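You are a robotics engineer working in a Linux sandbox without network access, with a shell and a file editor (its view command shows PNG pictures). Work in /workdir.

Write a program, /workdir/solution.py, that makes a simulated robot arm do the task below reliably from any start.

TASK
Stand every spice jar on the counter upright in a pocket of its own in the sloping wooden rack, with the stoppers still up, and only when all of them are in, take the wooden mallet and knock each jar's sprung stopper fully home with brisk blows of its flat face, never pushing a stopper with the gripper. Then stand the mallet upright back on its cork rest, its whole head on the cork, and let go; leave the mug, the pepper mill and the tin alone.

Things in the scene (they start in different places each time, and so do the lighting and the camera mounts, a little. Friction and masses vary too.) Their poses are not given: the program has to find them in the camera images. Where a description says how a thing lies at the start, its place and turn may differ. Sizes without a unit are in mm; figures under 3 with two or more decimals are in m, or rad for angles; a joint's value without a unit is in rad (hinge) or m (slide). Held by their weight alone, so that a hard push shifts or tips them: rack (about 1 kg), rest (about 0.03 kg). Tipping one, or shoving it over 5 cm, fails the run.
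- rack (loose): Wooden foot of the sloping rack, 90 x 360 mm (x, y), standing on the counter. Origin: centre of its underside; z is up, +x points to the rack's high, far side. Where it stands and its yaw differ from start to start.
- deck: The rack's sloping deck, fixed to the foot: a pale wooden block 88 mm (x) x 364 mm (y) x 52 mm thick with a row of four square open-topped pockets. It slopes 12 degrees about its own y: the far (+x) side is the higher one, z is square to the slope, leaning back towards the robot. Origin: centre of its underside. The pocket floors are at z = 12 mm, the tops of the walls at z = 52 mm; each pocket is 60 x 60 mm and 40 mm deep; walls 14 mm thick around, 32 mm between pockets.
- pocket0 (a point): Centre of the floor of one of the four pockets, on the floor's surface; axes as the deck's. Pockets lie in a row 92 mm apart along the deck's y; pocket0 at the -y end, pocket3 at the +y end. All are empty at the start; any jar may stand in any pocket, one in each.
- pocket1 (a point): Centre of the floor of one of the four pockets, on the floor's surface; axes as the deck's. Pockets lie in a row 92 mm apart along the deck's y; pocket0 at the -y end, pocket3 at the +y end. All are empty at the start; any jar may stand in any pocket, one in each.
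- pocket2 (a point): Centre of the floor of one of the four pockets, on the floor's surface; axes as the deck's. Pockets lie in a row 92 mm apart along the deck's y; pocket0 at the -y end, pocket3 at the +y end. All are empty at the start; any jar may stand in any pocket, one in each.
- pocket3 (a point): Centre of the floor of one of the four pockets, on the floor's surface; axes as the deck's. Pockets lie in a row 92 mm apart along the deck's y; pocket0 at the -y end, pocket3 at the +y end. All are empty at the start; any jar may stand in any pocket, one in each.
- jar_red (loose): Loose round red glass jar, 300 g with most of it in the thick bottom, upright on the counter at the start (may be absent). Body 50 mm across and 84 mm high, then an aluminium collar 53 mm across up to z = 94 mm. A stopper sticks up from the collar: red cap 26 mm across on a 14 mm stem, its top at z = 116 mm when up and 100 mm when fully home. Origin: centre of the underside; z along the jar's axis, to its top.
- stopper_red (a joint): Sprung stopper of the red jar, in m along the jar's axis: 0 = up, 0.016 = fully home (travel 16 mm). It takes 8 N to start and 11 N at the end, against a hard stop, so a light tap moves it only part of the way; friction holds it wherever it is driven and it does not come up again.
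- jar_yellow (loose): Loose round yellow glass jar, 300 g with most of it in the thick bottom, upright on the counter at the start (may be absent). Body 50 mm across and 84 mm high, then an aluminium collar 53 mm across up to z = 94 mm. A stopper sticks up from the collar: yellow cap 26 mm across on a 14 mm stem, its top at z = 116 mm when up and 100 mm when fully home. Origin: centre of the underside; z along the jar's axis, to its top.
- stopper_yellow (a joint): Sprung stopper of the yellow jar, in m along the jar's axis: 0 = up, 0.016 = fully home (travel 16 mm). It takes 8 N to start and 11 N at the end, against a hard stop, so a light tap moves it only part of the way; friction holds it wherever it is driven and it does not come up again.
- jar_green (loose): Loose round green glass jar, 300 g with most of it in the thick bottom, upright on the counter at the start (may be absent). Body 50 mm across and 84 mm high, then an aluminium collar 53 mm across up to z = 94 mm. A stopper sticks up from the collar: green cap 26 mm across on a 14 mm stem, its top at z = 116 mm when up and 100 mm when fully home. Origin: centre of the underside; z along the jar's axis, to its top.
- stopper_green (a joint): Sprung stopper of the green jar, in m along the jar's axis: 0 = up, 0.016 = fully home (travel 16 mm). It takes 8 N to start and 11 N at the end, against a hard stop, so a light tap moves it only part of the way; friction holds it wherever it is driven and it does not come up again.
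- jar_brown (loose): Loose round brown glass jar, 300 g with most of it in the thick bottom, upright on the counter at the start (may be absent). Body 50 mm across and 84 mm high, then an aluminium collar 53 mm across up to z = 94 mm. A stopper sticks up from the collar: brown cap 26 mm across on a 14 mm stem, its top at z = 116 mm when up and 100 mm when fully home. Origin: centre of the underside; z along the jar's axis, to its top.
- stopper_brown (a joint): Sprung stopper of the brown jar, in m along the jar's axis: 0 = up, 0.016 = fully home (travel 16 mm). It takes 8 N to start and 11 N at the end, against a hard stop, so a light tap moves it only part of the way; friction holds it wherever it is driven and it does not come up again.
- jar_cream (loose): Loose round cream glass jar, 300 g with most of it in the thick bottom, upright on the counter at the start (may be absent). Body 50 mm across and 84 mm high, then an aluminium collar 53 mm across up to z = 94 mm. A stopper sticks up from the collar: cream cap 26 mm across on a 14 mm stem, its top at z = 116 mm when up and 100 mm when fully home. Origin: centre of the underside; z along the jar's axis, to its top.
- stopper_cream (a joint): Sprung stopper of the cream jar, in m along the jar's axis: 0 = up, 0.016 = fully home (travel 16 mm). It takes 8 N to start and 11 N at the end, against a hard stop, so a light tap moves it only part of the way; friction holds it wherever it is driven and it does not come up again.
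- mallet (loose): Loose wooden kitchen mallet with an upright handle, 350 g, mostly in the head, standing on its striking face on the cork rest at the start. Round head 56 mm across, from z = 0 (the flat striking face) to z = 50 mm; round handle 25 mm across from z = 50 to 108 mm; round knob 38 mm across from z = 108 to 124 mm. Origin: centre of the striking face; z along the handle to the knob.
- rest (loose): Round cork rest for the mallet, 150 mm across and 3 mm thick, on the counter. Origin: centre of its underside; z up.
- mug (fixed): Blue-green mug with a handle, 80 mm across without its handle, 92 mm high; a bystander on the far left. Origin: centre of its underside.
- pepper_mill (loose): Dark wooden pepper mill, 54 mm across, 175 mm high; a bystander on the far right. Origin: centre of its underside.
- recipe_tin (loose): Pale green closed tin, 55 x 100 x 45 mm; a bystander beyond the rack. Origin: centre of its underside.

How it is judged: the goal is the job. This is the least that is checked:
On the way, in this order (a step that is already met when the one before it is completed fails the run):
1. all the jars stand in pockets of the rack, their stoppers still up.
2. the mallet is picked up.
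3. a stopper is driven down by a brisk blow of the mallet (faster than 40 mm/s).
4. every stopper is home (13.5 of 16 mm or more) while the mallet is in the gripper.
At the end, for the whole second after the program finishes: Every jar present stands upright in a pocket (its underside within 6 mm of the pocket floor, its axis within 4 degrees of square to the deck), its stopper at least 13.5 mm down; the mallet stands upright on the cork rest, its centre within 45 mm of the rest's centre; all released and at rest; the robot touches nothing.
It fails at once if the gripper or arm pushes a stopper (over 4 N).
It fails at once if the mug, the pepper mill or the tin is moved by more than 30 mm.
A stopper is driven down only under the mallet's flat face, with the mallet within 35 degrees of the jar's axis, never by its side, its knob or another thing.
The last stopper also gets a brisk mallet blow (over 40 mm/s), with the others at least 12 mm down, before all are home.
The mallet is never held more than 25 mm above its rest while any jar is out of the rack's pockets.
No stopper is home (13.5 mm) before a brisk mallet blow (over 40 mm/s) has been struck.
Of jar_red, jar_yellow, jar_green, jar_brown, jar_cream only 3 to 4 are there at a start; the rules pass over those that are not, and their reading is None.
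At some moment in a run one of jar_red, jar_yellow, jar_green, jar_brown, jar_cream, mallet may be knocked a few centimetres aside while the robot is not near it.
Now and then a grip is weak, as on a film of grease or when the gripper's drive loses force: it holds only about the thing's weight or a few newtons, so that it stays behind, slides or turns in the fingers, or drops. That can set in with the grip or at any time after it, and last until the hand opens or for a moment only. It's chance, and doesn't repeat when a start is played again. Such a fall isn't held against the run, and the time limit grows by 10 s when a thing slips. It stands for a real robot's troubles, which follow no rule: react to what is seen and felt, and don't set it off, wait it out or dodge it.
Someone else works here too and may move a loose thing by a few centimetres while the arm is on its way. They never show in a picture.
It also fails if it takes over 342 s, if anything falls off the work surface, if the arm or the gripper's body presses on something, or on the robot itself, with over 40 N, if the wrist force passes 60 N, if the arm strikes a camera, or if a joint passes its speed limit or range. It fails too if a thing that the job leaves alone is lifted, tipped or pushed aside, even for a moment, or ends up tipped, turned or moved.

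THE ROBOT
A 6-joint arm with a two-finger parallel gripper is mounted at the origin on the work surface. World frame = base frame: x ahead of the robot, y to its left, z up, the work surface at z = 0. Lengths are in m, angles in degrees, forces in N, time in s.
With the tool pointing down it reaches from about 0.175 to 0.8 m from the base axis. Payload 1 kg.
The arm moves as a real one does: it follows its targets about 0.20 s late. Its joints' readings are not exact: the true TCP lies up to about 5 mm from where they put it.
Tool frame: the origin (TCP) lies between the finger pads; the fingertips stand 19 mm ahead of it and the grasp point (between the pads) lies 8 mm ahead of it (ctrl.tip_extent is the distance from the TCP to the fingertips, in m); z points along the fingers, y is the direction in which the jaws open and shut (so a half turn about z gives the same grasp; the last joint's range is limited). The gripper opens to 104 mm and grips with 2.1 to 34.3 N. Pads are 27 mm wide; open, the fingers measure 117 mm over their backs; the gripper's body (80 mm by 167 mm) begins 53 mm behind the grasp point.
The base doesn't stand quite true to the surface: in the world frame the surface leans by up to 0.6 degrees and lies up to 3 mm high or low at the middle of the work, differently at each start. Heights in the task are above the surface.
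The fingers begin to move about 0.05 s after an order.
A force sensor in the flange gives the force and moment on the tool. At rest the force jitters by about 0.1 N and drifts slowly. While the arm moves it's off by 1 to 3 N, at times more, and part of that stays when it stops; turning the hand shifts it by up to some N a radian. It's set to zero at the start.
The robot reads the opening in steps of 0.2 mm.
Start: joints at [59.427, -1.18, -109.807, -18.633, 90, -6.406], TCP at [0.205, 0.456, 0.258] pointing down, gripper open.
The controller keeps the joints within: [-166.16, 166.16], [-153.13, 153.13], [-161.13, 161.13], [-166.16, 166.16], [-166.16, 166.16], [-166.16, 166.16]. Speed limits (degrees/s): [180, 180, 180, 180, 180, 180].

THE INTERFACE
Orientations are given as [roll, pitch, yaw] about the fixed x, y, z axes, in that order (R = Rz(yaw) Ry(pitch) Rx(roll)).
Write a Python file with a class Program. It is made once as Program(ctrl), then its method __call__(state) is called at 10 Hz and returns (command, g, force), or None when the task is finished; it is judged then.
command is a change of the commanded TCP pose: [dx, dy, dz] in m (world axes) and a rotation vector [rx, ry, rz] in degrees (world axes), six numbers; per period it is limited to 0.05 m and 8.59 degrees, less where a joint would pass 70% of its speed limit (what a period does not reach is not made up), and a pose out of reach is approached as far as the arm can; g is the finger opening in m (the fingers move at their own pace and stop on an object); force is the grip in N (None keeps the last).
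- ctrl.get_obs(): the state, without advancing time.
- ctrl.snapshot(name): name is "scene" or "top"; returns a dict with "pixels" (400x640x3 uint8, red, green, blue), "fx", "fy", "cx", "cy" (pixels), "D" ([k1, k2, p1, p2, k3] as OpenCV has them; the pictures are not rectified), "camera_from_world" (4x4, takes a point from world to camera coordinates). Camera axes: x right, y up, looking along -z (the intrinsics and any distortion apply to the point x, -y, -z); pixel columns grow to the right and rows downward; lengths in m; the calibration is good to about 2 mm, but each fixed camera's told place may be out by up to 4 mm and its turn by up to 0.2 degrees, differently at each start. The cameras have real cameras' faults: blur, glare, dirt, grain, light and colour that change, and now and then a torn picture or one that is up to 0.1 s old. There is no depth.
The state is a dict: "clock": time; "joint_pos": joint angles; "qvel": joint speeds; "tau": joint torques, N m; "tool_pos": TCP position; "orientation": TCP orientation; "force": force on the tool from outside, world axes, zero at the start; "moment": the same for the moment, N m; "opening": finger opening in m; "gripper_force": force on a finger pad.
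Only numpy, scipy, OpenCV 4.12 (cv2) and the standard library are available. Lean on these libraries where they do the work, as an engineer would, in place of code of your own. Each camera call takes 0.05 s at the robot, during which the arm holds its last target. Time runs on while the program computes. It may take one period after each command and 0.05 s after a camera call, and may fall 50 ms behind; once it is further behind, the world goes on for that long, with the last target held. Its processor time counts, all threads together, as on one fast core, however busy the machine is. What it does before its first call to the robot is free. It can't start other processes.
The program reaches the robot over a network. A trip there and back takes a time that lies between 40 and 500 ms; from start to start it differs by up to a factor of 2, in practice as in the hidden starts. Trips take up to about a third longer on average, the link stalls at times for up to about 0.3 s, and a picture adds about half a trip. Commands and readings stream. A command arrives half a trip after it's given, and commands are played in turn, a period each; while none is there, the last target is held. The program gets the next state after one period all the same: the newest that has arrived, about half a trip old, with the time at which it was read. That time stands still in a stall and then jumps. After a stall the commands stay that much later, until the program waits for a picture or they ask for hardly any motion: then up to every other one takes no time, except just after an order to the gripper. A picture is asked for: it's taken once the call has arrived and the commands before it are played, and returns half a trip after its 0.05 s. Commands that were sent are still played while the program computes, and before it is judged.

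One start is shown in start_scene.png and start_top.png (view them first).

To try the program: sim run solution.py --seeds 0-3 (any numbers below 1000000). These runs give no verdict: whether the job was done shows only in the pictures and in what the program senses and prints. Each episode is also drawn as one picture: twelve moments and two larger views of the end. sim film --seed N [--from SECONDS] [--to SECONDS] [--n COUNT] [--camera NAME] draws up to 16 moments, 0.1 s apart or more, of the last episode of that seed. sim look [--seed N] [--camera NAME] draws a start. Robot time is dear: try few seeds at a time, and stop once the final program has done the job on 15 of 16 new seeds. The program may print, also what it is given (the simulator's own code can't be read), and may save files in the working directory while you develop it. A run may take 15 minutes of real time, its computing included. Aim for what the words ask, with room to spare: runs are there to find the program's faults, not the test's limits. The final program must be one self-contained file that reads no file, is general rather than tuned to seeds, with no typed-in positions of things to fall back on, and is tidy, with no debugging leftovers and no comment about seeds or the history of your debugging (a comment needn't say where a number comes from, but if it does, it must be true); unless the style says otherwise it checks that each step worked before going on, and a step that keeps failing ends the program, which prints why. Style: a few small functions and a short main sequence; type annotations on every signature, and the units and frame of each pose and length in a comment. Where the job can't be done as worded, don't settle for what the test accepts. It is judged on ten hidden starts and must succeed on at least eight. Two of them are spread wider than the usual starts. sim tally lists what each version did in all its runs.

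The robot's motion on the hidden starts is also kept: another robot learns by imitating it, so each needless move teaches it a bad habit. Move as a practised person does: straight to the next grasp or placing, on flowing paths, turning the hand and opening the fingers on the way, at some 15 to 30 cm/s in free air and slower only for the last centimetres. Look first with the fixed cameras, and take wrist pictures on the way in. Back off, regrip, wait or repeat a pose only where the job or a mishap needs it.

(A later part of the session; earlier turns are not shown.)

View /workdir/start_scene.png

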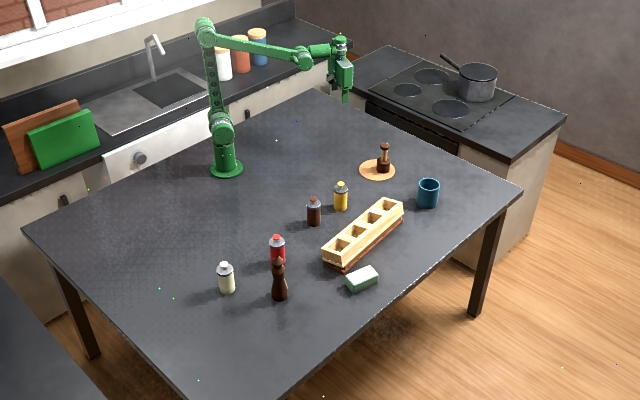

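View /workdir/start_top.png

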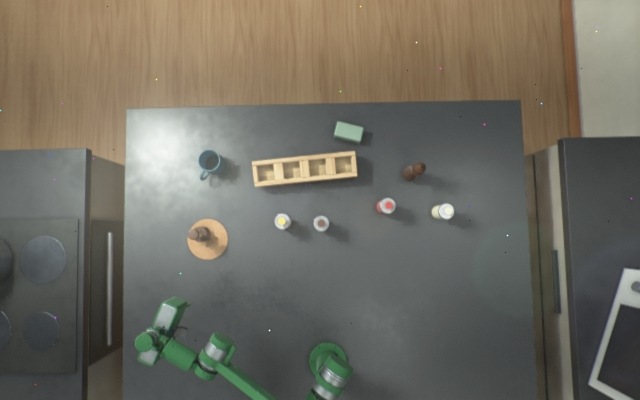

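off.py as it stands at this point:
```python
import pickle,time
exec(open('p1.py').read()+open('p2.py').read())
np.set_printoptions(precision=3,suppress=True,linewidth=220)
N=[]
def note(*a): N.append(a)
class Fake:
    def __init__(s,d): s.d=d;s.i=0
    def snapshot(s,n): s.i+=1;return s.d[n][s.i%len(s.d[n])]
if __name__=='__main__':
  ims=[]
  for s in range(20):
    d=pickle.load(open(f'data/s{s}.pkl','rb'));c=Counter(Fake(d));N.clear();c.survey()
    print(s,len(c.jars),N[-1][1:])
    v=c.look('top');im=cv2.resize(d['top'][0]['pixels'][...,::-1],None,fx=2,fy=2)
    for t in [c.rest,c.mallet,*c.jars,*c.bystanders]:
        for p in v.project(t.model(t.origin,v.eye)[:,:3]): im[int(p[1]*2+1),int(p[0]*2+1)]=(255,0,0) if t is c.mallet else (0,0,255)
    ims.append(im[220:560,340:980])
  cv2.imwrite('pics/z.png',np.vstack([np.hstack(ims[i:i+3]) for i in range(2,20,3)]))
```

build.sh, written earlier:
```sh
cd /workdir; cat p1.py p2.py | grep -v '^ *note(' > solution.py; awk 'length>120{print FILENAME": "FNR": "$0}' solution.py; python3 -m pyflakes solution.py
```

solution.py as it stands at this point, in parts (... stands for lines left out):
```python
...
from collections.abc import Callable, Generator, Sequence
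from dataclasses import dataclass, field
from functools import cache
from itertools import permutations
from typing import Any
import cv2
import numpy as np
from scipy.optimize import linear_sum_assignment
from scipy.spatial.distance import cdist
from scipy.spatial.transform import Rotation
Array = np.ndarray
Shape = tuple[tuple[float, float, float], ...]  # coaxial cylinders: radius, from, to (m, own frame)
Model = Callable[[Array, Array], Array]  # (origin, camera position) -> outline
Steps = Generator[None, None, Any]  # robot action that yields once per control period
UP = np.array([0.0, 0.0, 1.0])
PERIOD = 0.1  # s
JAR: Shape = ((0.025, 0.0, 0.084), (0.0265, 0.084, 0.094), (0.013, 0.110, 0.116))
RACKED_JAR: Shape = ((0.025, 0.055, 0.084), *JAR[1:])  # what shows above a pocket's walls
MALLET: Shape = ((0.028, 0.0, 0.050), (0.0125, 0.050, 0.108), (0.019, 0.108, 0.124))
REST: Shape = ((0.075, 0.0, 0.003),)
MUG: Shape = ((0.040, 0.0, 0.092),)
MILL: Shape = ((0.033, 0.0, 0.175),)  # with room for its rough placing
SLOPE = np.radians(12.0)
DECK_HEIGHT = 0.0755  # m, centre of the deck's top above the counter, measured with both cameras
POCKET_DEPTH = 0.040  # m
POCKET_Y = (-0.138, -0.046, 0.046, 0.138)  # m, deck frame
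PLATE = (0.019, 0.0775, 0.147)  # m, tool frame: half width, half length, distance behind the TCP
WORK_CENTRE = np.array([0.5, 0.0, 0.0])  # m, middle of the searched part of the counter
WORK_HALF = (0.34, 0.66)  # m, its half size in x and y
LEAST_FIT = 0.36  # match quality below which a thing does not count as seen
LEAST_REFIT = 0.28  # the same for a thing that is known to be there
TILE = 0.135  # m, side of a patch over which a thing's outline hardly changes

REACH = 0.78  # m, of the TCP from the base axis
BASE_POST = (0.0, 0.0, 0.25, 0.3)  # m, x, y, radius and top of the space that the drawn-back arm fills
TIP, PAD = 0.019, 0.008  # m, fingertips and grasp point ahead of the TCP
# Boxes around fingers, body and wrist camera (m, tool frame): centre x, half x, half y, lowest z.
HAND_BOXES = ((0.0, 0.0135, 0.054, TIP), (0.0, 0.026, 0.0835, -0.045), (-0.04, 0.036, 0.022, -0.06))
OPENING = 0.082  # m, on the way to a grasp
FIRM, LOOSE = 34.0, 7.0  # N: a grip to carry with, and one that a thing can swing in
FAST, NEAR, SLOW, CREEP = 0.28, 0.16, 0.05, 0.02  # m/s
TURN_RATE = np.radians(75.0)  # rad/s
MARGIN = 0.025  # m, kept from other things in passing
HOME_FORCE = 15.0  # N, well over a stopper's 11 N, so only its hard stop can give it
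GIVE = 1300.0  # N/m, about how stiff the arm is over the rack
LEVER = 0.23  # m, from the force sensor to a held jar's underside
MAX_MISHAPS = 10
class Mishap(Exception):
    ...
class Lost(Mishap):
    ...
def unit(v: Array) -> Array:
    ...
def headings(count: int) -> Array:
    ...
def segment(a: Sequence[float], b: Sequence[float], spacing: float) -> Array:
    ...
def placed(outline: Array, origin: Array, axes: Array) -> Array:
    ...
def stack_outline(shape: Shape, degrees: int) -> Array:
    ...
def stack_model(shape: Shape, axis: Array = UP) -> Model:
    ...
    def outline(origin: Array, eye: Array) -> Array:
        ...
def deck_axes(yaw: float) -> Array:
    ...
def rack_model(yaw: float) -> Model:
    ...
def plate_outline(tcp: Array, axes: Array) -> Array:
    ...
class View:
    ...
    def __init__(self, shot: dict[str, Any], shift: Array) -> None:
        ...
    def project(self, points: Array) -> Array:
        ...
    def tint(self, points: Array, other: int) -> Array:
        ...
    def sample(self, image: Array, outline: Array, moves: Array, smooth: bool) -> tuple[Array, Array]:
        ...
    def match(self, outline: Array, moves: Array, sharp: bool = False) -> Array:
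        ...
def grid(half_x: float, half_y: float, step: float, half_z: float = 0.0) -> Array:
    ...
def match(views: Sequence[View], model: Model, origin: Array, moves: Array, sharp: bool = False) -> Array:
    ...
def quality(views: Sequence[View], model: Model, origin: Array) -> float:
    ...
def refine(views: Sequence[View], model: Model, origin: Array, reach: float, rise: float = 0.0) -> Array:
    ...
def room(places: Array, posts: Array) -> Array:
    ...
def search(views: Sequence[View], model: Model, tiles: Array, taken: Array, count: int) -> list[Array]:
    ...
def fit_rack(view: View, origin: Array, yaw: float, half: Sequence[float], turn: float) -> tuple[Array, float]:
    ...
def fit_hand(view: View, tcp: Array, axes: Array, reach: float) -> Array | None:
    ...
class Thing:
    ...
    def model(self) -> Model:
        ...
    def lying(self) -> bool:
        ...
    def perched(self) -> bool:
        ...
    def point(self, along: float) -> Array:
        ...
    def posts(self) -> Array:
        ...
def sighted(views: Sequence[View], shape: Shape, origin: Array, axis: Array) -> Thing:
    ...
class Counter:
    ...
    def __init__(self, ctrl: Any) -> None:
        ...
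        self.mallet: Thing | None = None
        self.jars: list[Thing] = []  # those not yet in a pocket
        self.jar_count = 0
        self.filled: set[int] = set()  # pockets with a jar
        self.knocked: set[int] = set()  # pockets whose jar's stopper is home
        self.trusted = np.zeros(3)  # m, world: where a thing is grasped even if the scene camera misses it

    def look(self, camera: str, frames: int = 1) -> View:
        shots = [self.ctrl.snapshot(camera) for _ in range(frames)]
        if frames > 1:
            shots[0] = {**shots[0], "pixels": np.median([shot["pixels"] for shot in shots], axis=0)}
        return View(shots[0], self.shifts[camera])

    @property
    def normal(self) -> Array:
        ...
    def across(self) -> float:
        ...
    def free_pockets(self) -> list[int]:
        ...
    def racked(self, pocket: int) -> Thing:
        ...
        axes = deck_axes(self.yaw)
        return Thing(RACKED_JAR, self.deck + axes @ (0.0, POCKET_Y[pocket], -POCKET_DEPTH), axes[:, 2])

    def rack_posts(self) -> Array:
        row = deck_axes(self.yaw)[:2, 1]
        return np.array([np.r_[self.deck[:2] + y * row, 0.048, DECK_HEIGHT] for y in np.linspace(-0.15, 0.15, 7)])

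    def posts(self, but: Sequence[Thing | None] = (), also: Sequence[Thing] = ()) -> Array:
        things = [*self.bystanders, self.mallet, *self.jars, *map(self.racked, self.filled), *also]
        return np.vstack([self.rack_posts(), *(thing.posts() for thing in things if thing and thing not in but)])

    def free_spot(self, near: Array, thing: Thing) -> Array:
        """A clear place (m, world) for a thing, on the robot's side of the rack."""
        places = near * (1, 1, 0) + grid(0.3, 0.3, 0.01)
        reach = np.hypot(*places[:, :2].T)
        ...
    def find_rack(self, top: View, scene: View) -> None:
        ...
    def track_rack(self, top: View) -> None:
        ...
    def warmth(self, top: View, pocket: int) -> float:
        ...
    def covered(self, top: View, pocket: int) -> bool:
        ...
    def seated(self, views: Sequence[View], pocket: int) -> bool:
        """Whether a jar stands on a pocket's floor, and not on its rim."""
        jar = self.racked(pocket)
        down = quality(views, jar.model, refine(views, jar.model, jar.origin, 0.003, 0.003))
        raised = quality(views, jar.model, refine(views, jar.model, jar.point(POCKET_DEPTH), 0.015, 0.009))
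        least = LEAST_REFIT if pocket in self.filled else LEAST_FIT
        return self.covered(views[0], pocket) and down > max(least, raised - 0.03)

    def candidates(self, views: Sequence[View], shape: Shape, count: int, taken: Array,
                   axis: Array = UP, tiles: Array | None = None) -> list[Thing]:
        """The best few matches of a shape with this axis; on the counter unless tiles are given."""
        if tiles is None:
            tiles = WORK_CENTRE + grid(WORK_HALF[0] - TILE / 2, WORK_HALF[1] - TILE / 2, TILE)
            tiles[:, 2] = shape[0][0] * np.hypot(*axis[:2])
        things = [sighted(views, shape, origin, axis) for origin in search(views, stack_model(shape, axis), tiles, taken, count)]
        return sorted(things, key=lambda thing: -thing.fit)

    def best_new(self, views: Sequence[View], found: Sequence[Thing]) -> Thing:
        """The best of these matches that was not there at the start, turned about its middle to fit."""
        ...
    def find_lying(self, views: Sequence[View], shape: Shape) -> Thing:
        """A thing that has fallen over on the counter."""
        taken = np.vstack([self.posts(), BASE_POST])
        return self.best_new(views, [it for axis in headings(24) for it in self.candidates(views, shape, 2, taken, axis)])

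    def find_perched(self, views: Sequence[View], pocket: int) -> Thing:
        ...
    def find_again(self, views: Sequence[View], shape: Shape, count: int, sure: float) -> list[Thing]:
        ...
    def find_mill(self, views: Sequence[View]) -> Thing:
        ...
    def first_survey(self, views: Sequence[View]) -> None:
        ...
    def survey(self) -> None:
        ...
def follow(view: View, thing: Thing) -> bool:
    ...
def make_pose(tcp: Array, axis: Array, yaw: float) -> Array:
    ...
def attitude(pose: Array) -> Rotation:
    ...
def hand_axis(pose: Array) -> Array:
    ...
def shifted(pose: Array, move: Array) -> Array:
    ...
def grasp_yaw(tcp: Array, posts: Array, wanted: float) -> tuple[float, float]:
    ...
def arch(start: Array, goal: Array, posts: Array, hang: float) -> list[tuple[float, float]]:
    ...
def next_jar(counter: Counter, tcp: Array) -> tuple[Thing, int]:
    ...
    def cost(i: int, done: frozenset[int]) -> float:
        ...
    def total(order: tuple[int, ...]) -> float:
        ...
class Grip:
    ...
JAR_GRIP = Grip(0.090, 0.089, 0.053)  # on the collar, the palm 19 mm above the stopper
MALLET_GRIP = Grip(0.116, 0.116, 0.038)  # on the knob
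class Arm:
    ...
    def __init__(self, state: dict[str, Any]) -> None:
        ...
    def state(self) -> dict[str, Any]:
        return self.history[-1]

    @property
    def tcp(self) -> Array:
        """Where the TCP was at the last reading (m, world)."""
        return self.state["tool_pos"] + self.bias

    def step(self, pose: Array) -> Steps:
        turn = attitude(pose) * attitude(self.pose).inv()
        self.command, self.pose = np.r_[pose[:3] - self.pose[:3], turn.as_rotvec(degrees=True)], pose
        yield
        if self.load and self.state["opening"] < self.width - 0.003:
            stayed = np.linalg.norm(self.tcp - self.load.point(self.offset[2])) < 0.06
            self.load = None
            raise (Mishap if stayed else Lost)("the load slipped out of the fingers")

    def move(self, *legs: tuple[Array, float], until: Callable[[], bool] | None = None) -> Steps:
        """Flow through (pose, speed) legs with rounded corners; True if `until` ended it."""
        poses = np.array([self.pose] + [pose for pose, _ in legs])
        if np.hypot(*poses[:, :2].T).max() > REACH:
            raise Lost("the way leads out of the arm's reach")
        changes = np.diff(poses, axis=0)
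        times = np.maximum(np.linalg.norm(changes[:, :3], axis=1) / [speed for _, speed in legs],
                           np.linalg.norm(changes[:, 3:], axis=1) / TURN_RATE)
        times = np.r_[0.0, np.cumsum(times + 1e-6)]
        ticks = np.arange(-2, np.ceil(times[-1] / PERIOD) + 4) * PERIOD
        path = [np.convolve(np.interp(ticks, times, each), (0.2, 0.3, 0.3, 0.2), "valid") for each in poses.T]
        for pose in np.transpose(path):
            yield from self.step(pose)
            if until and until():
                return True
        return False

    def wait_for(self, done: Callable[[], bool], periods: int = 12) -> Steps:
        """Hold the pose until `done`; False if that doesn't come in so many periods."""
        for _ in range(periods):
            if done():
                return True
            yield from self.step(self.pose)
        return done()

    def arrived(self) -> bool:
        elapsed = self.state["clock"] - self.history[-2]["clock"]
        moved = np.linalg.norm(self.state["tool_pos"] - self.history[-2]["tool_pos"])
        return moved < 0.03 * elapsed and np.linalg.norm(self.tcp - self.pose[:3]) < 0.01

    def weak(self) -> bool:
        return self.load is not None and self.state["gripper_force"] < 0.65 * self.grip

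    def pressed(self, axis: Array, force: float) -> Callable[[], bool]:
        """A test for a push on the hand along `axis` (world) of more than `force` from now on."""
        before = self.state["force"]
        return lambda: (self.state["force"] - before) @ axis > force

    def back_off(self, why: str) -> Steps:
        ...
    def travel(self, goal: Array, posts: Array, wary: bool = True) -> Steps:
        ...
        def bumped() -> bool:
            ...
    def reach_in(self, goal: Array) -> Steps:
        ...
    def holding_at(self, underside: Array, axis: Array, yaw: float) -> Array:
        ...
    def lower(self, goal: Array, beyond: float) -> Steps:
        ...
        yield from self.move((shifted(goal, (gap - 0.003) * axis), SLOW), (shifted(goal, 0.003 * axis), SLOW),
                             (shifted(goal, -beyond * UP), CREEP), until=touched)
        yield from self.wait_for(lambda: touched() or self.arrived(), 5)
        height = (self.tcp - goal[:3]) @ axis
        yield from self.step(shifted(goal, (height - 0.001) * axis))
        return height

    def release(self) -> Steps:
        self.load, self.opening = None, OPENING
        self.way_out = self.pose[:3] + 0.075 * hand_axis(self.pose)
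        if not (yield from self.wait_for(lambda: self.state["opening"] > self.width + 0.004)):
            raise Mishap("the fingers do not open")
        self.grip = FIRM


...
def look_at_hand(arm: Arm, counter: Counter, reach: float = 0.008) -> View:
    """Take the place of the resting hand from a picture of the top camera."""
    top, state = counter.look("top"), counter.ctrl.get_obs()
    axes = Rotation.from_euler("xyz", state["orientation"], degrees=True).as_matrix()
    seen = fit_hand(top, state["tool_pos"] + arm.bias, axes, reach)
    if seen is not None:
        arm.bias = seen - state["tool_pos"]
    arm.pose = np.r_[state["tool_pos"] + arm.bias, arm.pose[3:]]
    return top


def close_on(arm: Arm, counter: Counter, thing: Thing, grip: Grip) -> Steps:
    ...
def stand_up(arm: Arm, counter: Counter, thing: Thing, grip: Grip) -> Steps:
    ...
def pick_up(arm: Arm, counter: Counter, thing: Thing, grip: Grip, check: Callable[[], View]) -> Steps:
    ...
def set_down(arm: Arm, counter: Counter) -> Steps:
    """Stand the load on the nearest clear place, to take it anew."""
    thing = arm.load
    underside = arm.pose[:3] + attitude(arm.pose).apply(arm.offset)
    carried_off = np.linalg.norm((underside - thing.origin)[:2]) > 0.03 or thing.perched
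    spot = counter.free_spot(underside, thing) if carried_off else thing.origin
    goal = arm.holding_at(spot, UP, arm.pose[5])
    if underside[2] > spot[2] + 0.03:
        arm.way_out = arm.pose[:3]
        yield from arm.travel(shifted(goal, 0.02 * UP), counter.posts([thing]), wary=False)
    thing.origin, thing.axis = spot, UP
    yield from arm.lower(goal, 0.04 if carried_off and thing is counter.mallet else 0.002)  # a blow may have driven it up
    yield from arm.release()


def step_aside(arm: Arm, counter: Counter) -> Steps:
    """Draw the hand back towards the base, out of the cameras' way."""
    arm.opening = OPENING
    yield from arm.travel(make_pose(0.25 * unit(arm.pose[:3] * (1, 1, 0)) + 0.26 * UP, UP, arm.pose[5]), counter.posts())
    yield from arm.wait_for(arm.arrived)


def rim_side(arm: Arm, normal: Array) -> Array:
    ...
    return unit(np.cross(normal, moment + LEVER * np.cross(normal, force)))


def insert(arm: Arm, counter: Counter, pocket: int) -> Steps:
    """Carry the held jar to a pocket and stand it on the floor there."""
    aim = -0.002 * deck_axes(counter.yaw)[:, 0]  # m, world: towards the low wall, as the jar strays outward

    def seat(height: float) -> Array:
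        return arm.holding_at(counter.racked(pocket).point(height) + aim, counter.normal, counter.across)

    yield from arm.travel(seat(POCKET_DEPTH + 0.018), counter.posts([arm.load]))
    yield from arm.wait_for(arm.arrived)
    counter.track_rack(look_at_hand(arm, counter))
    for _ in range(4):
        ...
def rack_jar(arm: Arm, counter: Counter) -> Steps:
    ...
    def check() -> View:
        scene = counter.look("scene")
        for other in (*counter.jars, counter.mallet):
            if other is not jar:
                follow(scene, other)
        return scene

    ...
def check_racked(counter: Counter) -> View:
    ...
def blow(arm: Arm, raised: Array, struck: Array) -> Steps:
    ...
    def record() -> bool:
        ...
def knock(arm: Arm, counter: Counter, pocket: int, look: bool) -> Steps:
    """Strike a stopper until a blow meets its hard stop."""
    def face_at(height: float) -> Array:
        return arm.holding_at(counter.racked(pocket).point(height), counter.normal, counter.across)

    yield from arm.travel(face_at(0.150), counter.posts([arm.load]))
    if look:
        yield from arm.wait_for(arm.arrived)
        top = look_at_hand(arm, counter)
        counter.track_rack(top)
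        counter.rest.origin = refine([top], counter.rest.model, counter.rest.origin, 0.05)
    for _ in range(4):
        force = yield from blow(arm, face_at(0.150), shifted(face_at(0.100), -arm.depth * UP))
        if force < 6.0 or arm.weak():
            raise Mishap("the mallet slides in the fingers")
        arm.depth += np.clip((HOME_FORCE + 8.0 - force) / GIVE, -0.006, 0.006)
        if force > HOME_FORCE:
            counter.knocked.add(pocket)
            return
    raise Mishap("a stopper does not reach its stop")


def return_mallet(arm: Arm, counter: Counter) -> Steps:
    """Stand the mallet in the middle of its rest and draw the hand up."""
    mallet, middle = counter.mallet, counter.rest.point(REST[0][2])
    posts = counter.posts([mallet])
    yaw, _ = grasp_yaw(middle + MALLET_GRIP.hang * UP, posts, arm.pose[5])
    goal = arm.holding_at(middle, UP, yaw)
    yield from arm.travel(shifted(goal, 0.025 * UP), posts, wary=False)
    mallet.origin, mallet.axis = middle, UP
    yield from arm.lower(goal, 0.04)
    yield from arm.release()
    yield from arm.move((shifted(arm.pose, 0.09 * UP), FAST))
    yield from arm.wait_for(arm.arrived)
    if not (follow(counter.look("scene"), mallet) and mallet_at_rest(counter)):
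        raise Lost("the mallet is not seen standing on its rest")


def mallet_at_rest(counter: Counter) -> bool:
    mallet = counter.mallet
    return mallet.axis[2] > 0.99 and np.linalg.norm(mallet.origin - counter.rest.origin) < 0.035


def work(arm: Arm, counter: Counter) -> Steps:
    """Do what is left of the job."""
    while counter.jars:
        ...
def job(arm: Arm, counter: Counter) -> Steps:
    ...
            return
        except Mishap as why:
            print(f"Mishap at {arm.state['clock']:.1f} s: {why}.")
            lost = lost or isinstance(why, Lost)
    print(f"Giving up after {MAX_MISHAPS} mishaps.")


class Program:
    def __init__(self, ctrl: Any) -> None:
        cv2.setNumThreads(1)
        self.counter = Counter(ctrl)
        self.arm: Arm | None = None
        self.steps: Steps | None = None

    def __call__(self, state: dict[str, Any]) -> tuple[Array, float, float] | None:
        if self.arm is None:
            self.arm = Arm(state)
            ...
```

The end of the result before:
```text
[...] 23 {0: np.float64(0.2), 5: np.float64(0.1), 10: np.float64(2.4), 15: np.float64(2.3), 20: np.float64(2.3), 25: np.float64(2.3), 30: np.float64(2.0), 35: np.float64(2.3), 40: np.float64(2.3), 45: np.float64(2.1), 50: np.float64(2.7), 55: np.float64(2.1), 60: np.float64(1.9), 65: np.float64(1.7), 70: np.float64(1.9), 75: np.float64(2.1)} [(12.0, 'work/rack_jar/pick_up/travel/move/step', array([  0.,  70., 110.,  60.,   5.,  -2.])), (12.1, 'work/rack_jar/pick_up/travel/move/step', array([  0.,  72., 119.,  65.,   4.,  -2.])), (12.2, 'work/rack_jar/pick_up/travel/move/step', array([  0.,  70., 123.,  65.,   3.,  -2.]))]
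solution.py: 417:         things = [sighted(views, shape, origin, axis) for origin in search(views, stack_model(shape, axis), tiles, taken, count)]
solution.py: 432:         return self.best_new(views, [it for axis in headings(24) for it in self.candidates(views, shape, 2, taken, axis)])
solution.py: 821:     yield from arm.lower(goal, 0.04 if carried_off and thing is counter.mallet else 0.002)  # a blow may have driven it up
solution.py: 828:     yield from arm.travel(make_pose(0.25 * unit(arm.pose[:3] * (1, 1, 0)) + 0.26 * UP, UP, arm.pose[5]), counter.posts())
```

```bash
cd /workdir && cat > t16.py <<'P'
from off import *
for s in (20,22,6,7,8,9,10,11):
    log,shots,_=pickle.load(open(f'data/r{s}.pkl','rb'))
    out=[]
    for n,x,o in shots:
        if n!='top':continue
        prev=[l for l in log if l['clock']<o['clock']]
        L=[l for l in log if l['clock']>=o['clock']][:1] or log[-1:]
        e=min((Rotation.from_euler('xyz',o['orientation'],degrees=True)*attitude(l['pose']).inv()).magnitude() for l in prev[-2:]+L)
        out.append(round(float(np.degrees(e)),1))
    print(s,out,'qmax',max(np.abs(l['qvel']).max() for l in log).round(), 'rmax',max(np.hypot(*l['tool_pos'][:2]) for l in log).round(3))
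P
python3 t16.py
```

```text
20 [0.5, 0.5, 0.5, 0.5, 0.1, 0.2, 0.1, 0.1, 0.1, 0.1, 0.2, 0.1, 1.1, 0.1, 0.1, 0.1, 0.1, 0.1, 0.1, 0.4, 0.1, 0.2, 0.1, 0.1, 0.1, 0.1, 2.6, 0.1, 0.6] qmax 80.0 rmax 0.66
22 [0.5, 0.5, 0.5, 0.5, 0.1, 0.3, 0.1, 0.1, 0.1, 0.1, 0.2, 0.2, 0.2, 0.0, 0.1, 0.1, 0.1, 0.2, 0.2, 0.1, 0.1, 0.2, 0.1, 0.1, 0.1, 0.1, 0.2, 0.9, 0.4, 0.1, 0.1, 0.1, 0.1, 0.1, 0.1, 0.1, 0.1, 0.1, 0.1, 0.3, 3.0, 0.1, 0.1, 0.1, 0.1, 0.1, 0.1] qmax 90.0 rmax 0.702
6 [0.6, 0.6, 0.6, 0.6, 0.1, 0.3, 0.2, 0.1, 0.1, 0.1, 0.6, 0.1, 0.2, 0.1, 0.1, 0.1, 0.1, 0.2, 0.2, 0.2, 0.1, 0.1] qmax 76.0 rmax 0.7
7 [0.4, 0.4, 0.4, 0.4, 0.1, 0.1, 0.1, 0.2, 0.1, 0.2, 0.2, 0.1, 0.1] qmax 77.0 rmax 0.611
8 [0.5, 0.5, 0.5, 0.5, 0.2, 0.1, 0.1, 0.1, 0.1, 0.1, 0.1, 0.1, 0.2, 0.3, 0.1, 0.1] qmax 54.0 rmax 0.676
9 [0.5, 0.5, 0.5, 0.5, 0.3, 0.2, 0.1, 0.0, 0.1, 0.2, 0.2, 0.1, 0.1] qmax 52.0 rmax 0.671
10 [0.5, 0.5, 0.5, 0.5, 0.1, 0.1, 0.1, 0.1, 0.1, 0.1, 0.1, 0.3, 0.1, 0.1] qmax 46.0 rmax 0.693
11 [0.4, 0.4, 0.4, 0.4, 0.1, 0.1, 0.1, 0.1, 0.2, 0.1, 0.1, 0.1, 0.4, 0.1, 0.1, 0.1, 0.1] qmax 44.0 rmax 0.661
```

```bash
cd /workdir && python3 - <<'P'
s=open('p2.py').read()
def rep(a,b):
    global s
    assert s.count(a)==1,a
    s=s.replace(a,b)
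rep('''    axes = Rotation.from_euler("xyz", state["orientation"], degrees=True).as_matrix()
    seen = fit_hand(top, state["tool_pos"] + arm.bias, axes, reach)
''','''    turn = Rotation.from_euler("xyz", state["orientation"], degrees=True)
    seen = fit_hand(top, state["tool_pos"] + arm.bias, turn.as_matrix(), reach)
''')
rep('''    arm.pose = np.r_[state["tool_pos"] + arm.bias, arm.pose[3:]]
''','''    stray = (turn * attitude(arm.pose).inv()).as_rotvec()  # rad, world: left by commands that were cut short
    arm.pose = np.r_[state["tool_pos"] + arm.bias, arm.pose[3:] + stray * (np.linalg.norm(stray) > 0.026)]
''')
rep('''    """Take the place of the resting hand from a picture of the top camera."""''','''    """Find the resting hand with the top camera, within `reach` (m) of where it should be."""''')
rep('''        things = [sighted(views, shape, origin, axis) for origin in search(views, stack_model(shape, axis), tiles, taken, count)]
        return sorted(things, key=lambda thing: -thing.fit)
''','''        origins = search(views, stack_model(shape, axis), tiles, taken, count)
        return sorted((sighted(views, shape, origin, axis) for origin in origins), key=lambda thing: -thing.fit)
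''')
rep('''    def candidates(self, views: Sequence[View], shape: Shape, count: int, taken: Array,
                   axis: Array = UP, tiles: Array | None = None) -> list[Thing]:
        """The best few matches of a shape with this axis; on the counter unless tiles are given."""
        if tiles is None:
            tiles = WORK_CENTRE + grid(WORK_HALF[0] - TILE / 2, WORK_HALF[1] - TILE / 2, TILE)
            tiles[:, 2] = shape[0][0] * np.hypot(*axis[:2])
''','''    def candidates(self, views: Sequence[View], shape: Shape, count: int, taken: Array,
                   axis: Array = UP) -> list[Thing]:
        """The best few matches on the counter of a shape with this axis (world), clear of the taken posts."""
        tiles = WORK_CENTRE + grid(WORK_HALF[0] - TILE / 2, WORK_HALF[1] - TILE / 2, TILE)
        tiles[:, 2] = shape[0][0] * np.hypot(*axis[:2])
''')
rep('''        return self.best_new(views, [it for axis in headings(24) for it in self.candidates(views, shape, 2, taken, axis)])
''','''        found = [thing for axis in headings(24) for thing in self.candidates(views, shape, 2, taken, axis)]
        return self.best_new(views, found)
''')
rep('''    yield from arm.lower(goal, 0.04 if carried_off and thing is counter.mallet else 0.002)  # a blow may have driven it up
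''','''    slid_up = carried_off and thing is counter.mallet  # a blow may have driven it up between the fingers
    yield from arm.lower(goal, 0.04 if slid_up else 0.002)
''')
rep('''    yield from arm.travel(make_pose(0.25 * unit(arm.pose[:3] * (1, 1, 0)) + 0.26 * UP, UP, arm.pose[5]), counter.posts())
''','''    aside = 0.25 * unit(arm.pose[:3] * (1, 1, 0)) + 0.26 * UP  # m, world
    yield from arm.travel(make_pose(aside, UP, arm.pose[5]), counter.posts())
''')
rep('''    if not (follow(counter.look("scene"), mallet) and mallet_at_rest(counter)):
''','''    scene = counter.look("scene")
    follow(scene, counter.rest)
    if not (follow(scene, mallet) and mallet_at_rest(counter)):
''')
rep('''def mallet_at_rest(counter: Counter) -> bool:
''','''def mallet_at_rest(counter: Counter) -> bool:
    """Whether the mallet stands upright with its whole head on the cork."""
''')
rep('''    def arrived(self) -> bool:
''','''    def arrived(self) -> bool:
        """Whether the hand has all but stopped at its target."""
''')
rep('''    def weak(self) -> bool:
''','''    def weak(self) -> bool:
        """Whether the pads press the load with much less than the ordered force."""
''')
rep('''    def release(self) -> Steps:
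''','''    def release(self) -> Steps:
        """Open the fingers until they are clear of the load."""
''')
rep('''    def step(self, pose: Array) -> Steps:
''','''    def step(self, pose: Array) -> Steps:
        """Send the hand to a pose for one period."""
''')
rep('''    def look(self, camera: str, frames: int = 1) -> View:
''','''    def look(self, camera: str, frames: int = 1) -> View:
        """A picture; the median of several has less grain and no tear."""
''')
rep('''    def posts(self, but:''','''    def posts(self, but:''')
rep('''also: Sequence[Thing] = ()) -> Array:
''','''also: Sequence[Thing] = ()) -> Array:
        """Posts around the rack and every known thing, without `but` and with `also`."""
''')
rep('''class Program:
''','''class Program:
    """Plays the job, one command a call."""

''')
rep('''        """Flow through (pose, speed) legs''','''        """Flow through (pose, speed in m/s) legs''')
rep('''    def seat(height: float) -> Array:
''','''    def seat(height: float) -> Array:  # the pose with the jar's underside so high (m) over the pocket's floor
''')
rep('''    def face_at(height: float) -> Array:
''','''    def face_at(height: float) -> Array:  # the pose with the mallet's face so high (m) over the pocket's floor
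''')
open('p2.py','w').write(s)
s=open('p1.py').read()
rep('REACH = 0.78','REACH = 0.8')
open('p1.py','w').write(s)
P
bash build.sh; grep -n note solution.py; wc -l solution.py; sim run solution.py --seeds 100-103
```

```text
1016 solution.py
seed 100: ran (40.93 s, 0.84 s of it while the program computed)
  peaks (forces smoothed over 0.04 s; joint_speed as a share of its limit): {'wrist_N': 22.39, 'joint_speed': 0.33}; upsets: ['mallet knocked at 8.7 s']
  printed:
    Done: the jars are racked, their stoppers home, and the mallet is on its rest.
seed 101: ran (51.05 s, 0.8 s of it while the program computed)
  peaks (forces smoothed over 0.04 s; joint_speed as a share of its limit): {'wrist_N': 22.62, 'joint_speed': 0.33}; upsets: ['jar_green knocked at 34.0 s']
  printed:
    Done: the jars are racked, their stoppers home, and the mallet is on its rest.
seed 102: ran (47.19 s, 0.84 s of it while the program computed)
  peaks (forces smoothed over 0.04 s; joint_speed as a share of its limit): {'wrist_N': 20.44, 'joint_speed': 0.41}; upsets: ['rack was moved 26 mm at 3.7 s', 'jar_cream knocked at 11.6 s']
  printed:
    Mishap at 21.3 s: the load slipped out of the fingers.
    The jar met the rim of its pocket.
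    Done: the jars are racked, their stoppers home, and the mallet is on its rest.
seed 103: ran (52.77 s, 0.79 s of it while the program computed)
  peaks (forces smoothed over 0.04 s; joint_speed as a share of its limit): {'wrist_N': 24.84, 'joint_speed': 0.33}; upsets: ['rack was moved 18 mm at 4.5 s', 'jar_cream knocked at 25.0 s']
  printed:
    Done: the jars are racked, their stoppers home, and the mallet is on its rest.
seed 100 drawn, picture: /workdir/pics/film_61_100.png
seed 101 drawn, picture: /workdir/pics/film_61_101.png
seed 102 drawn, picture: /workdir/pics/film_61_102.png
seed 103 drawn, picture: /workdir/pics/film_61_103.png
4 run
```

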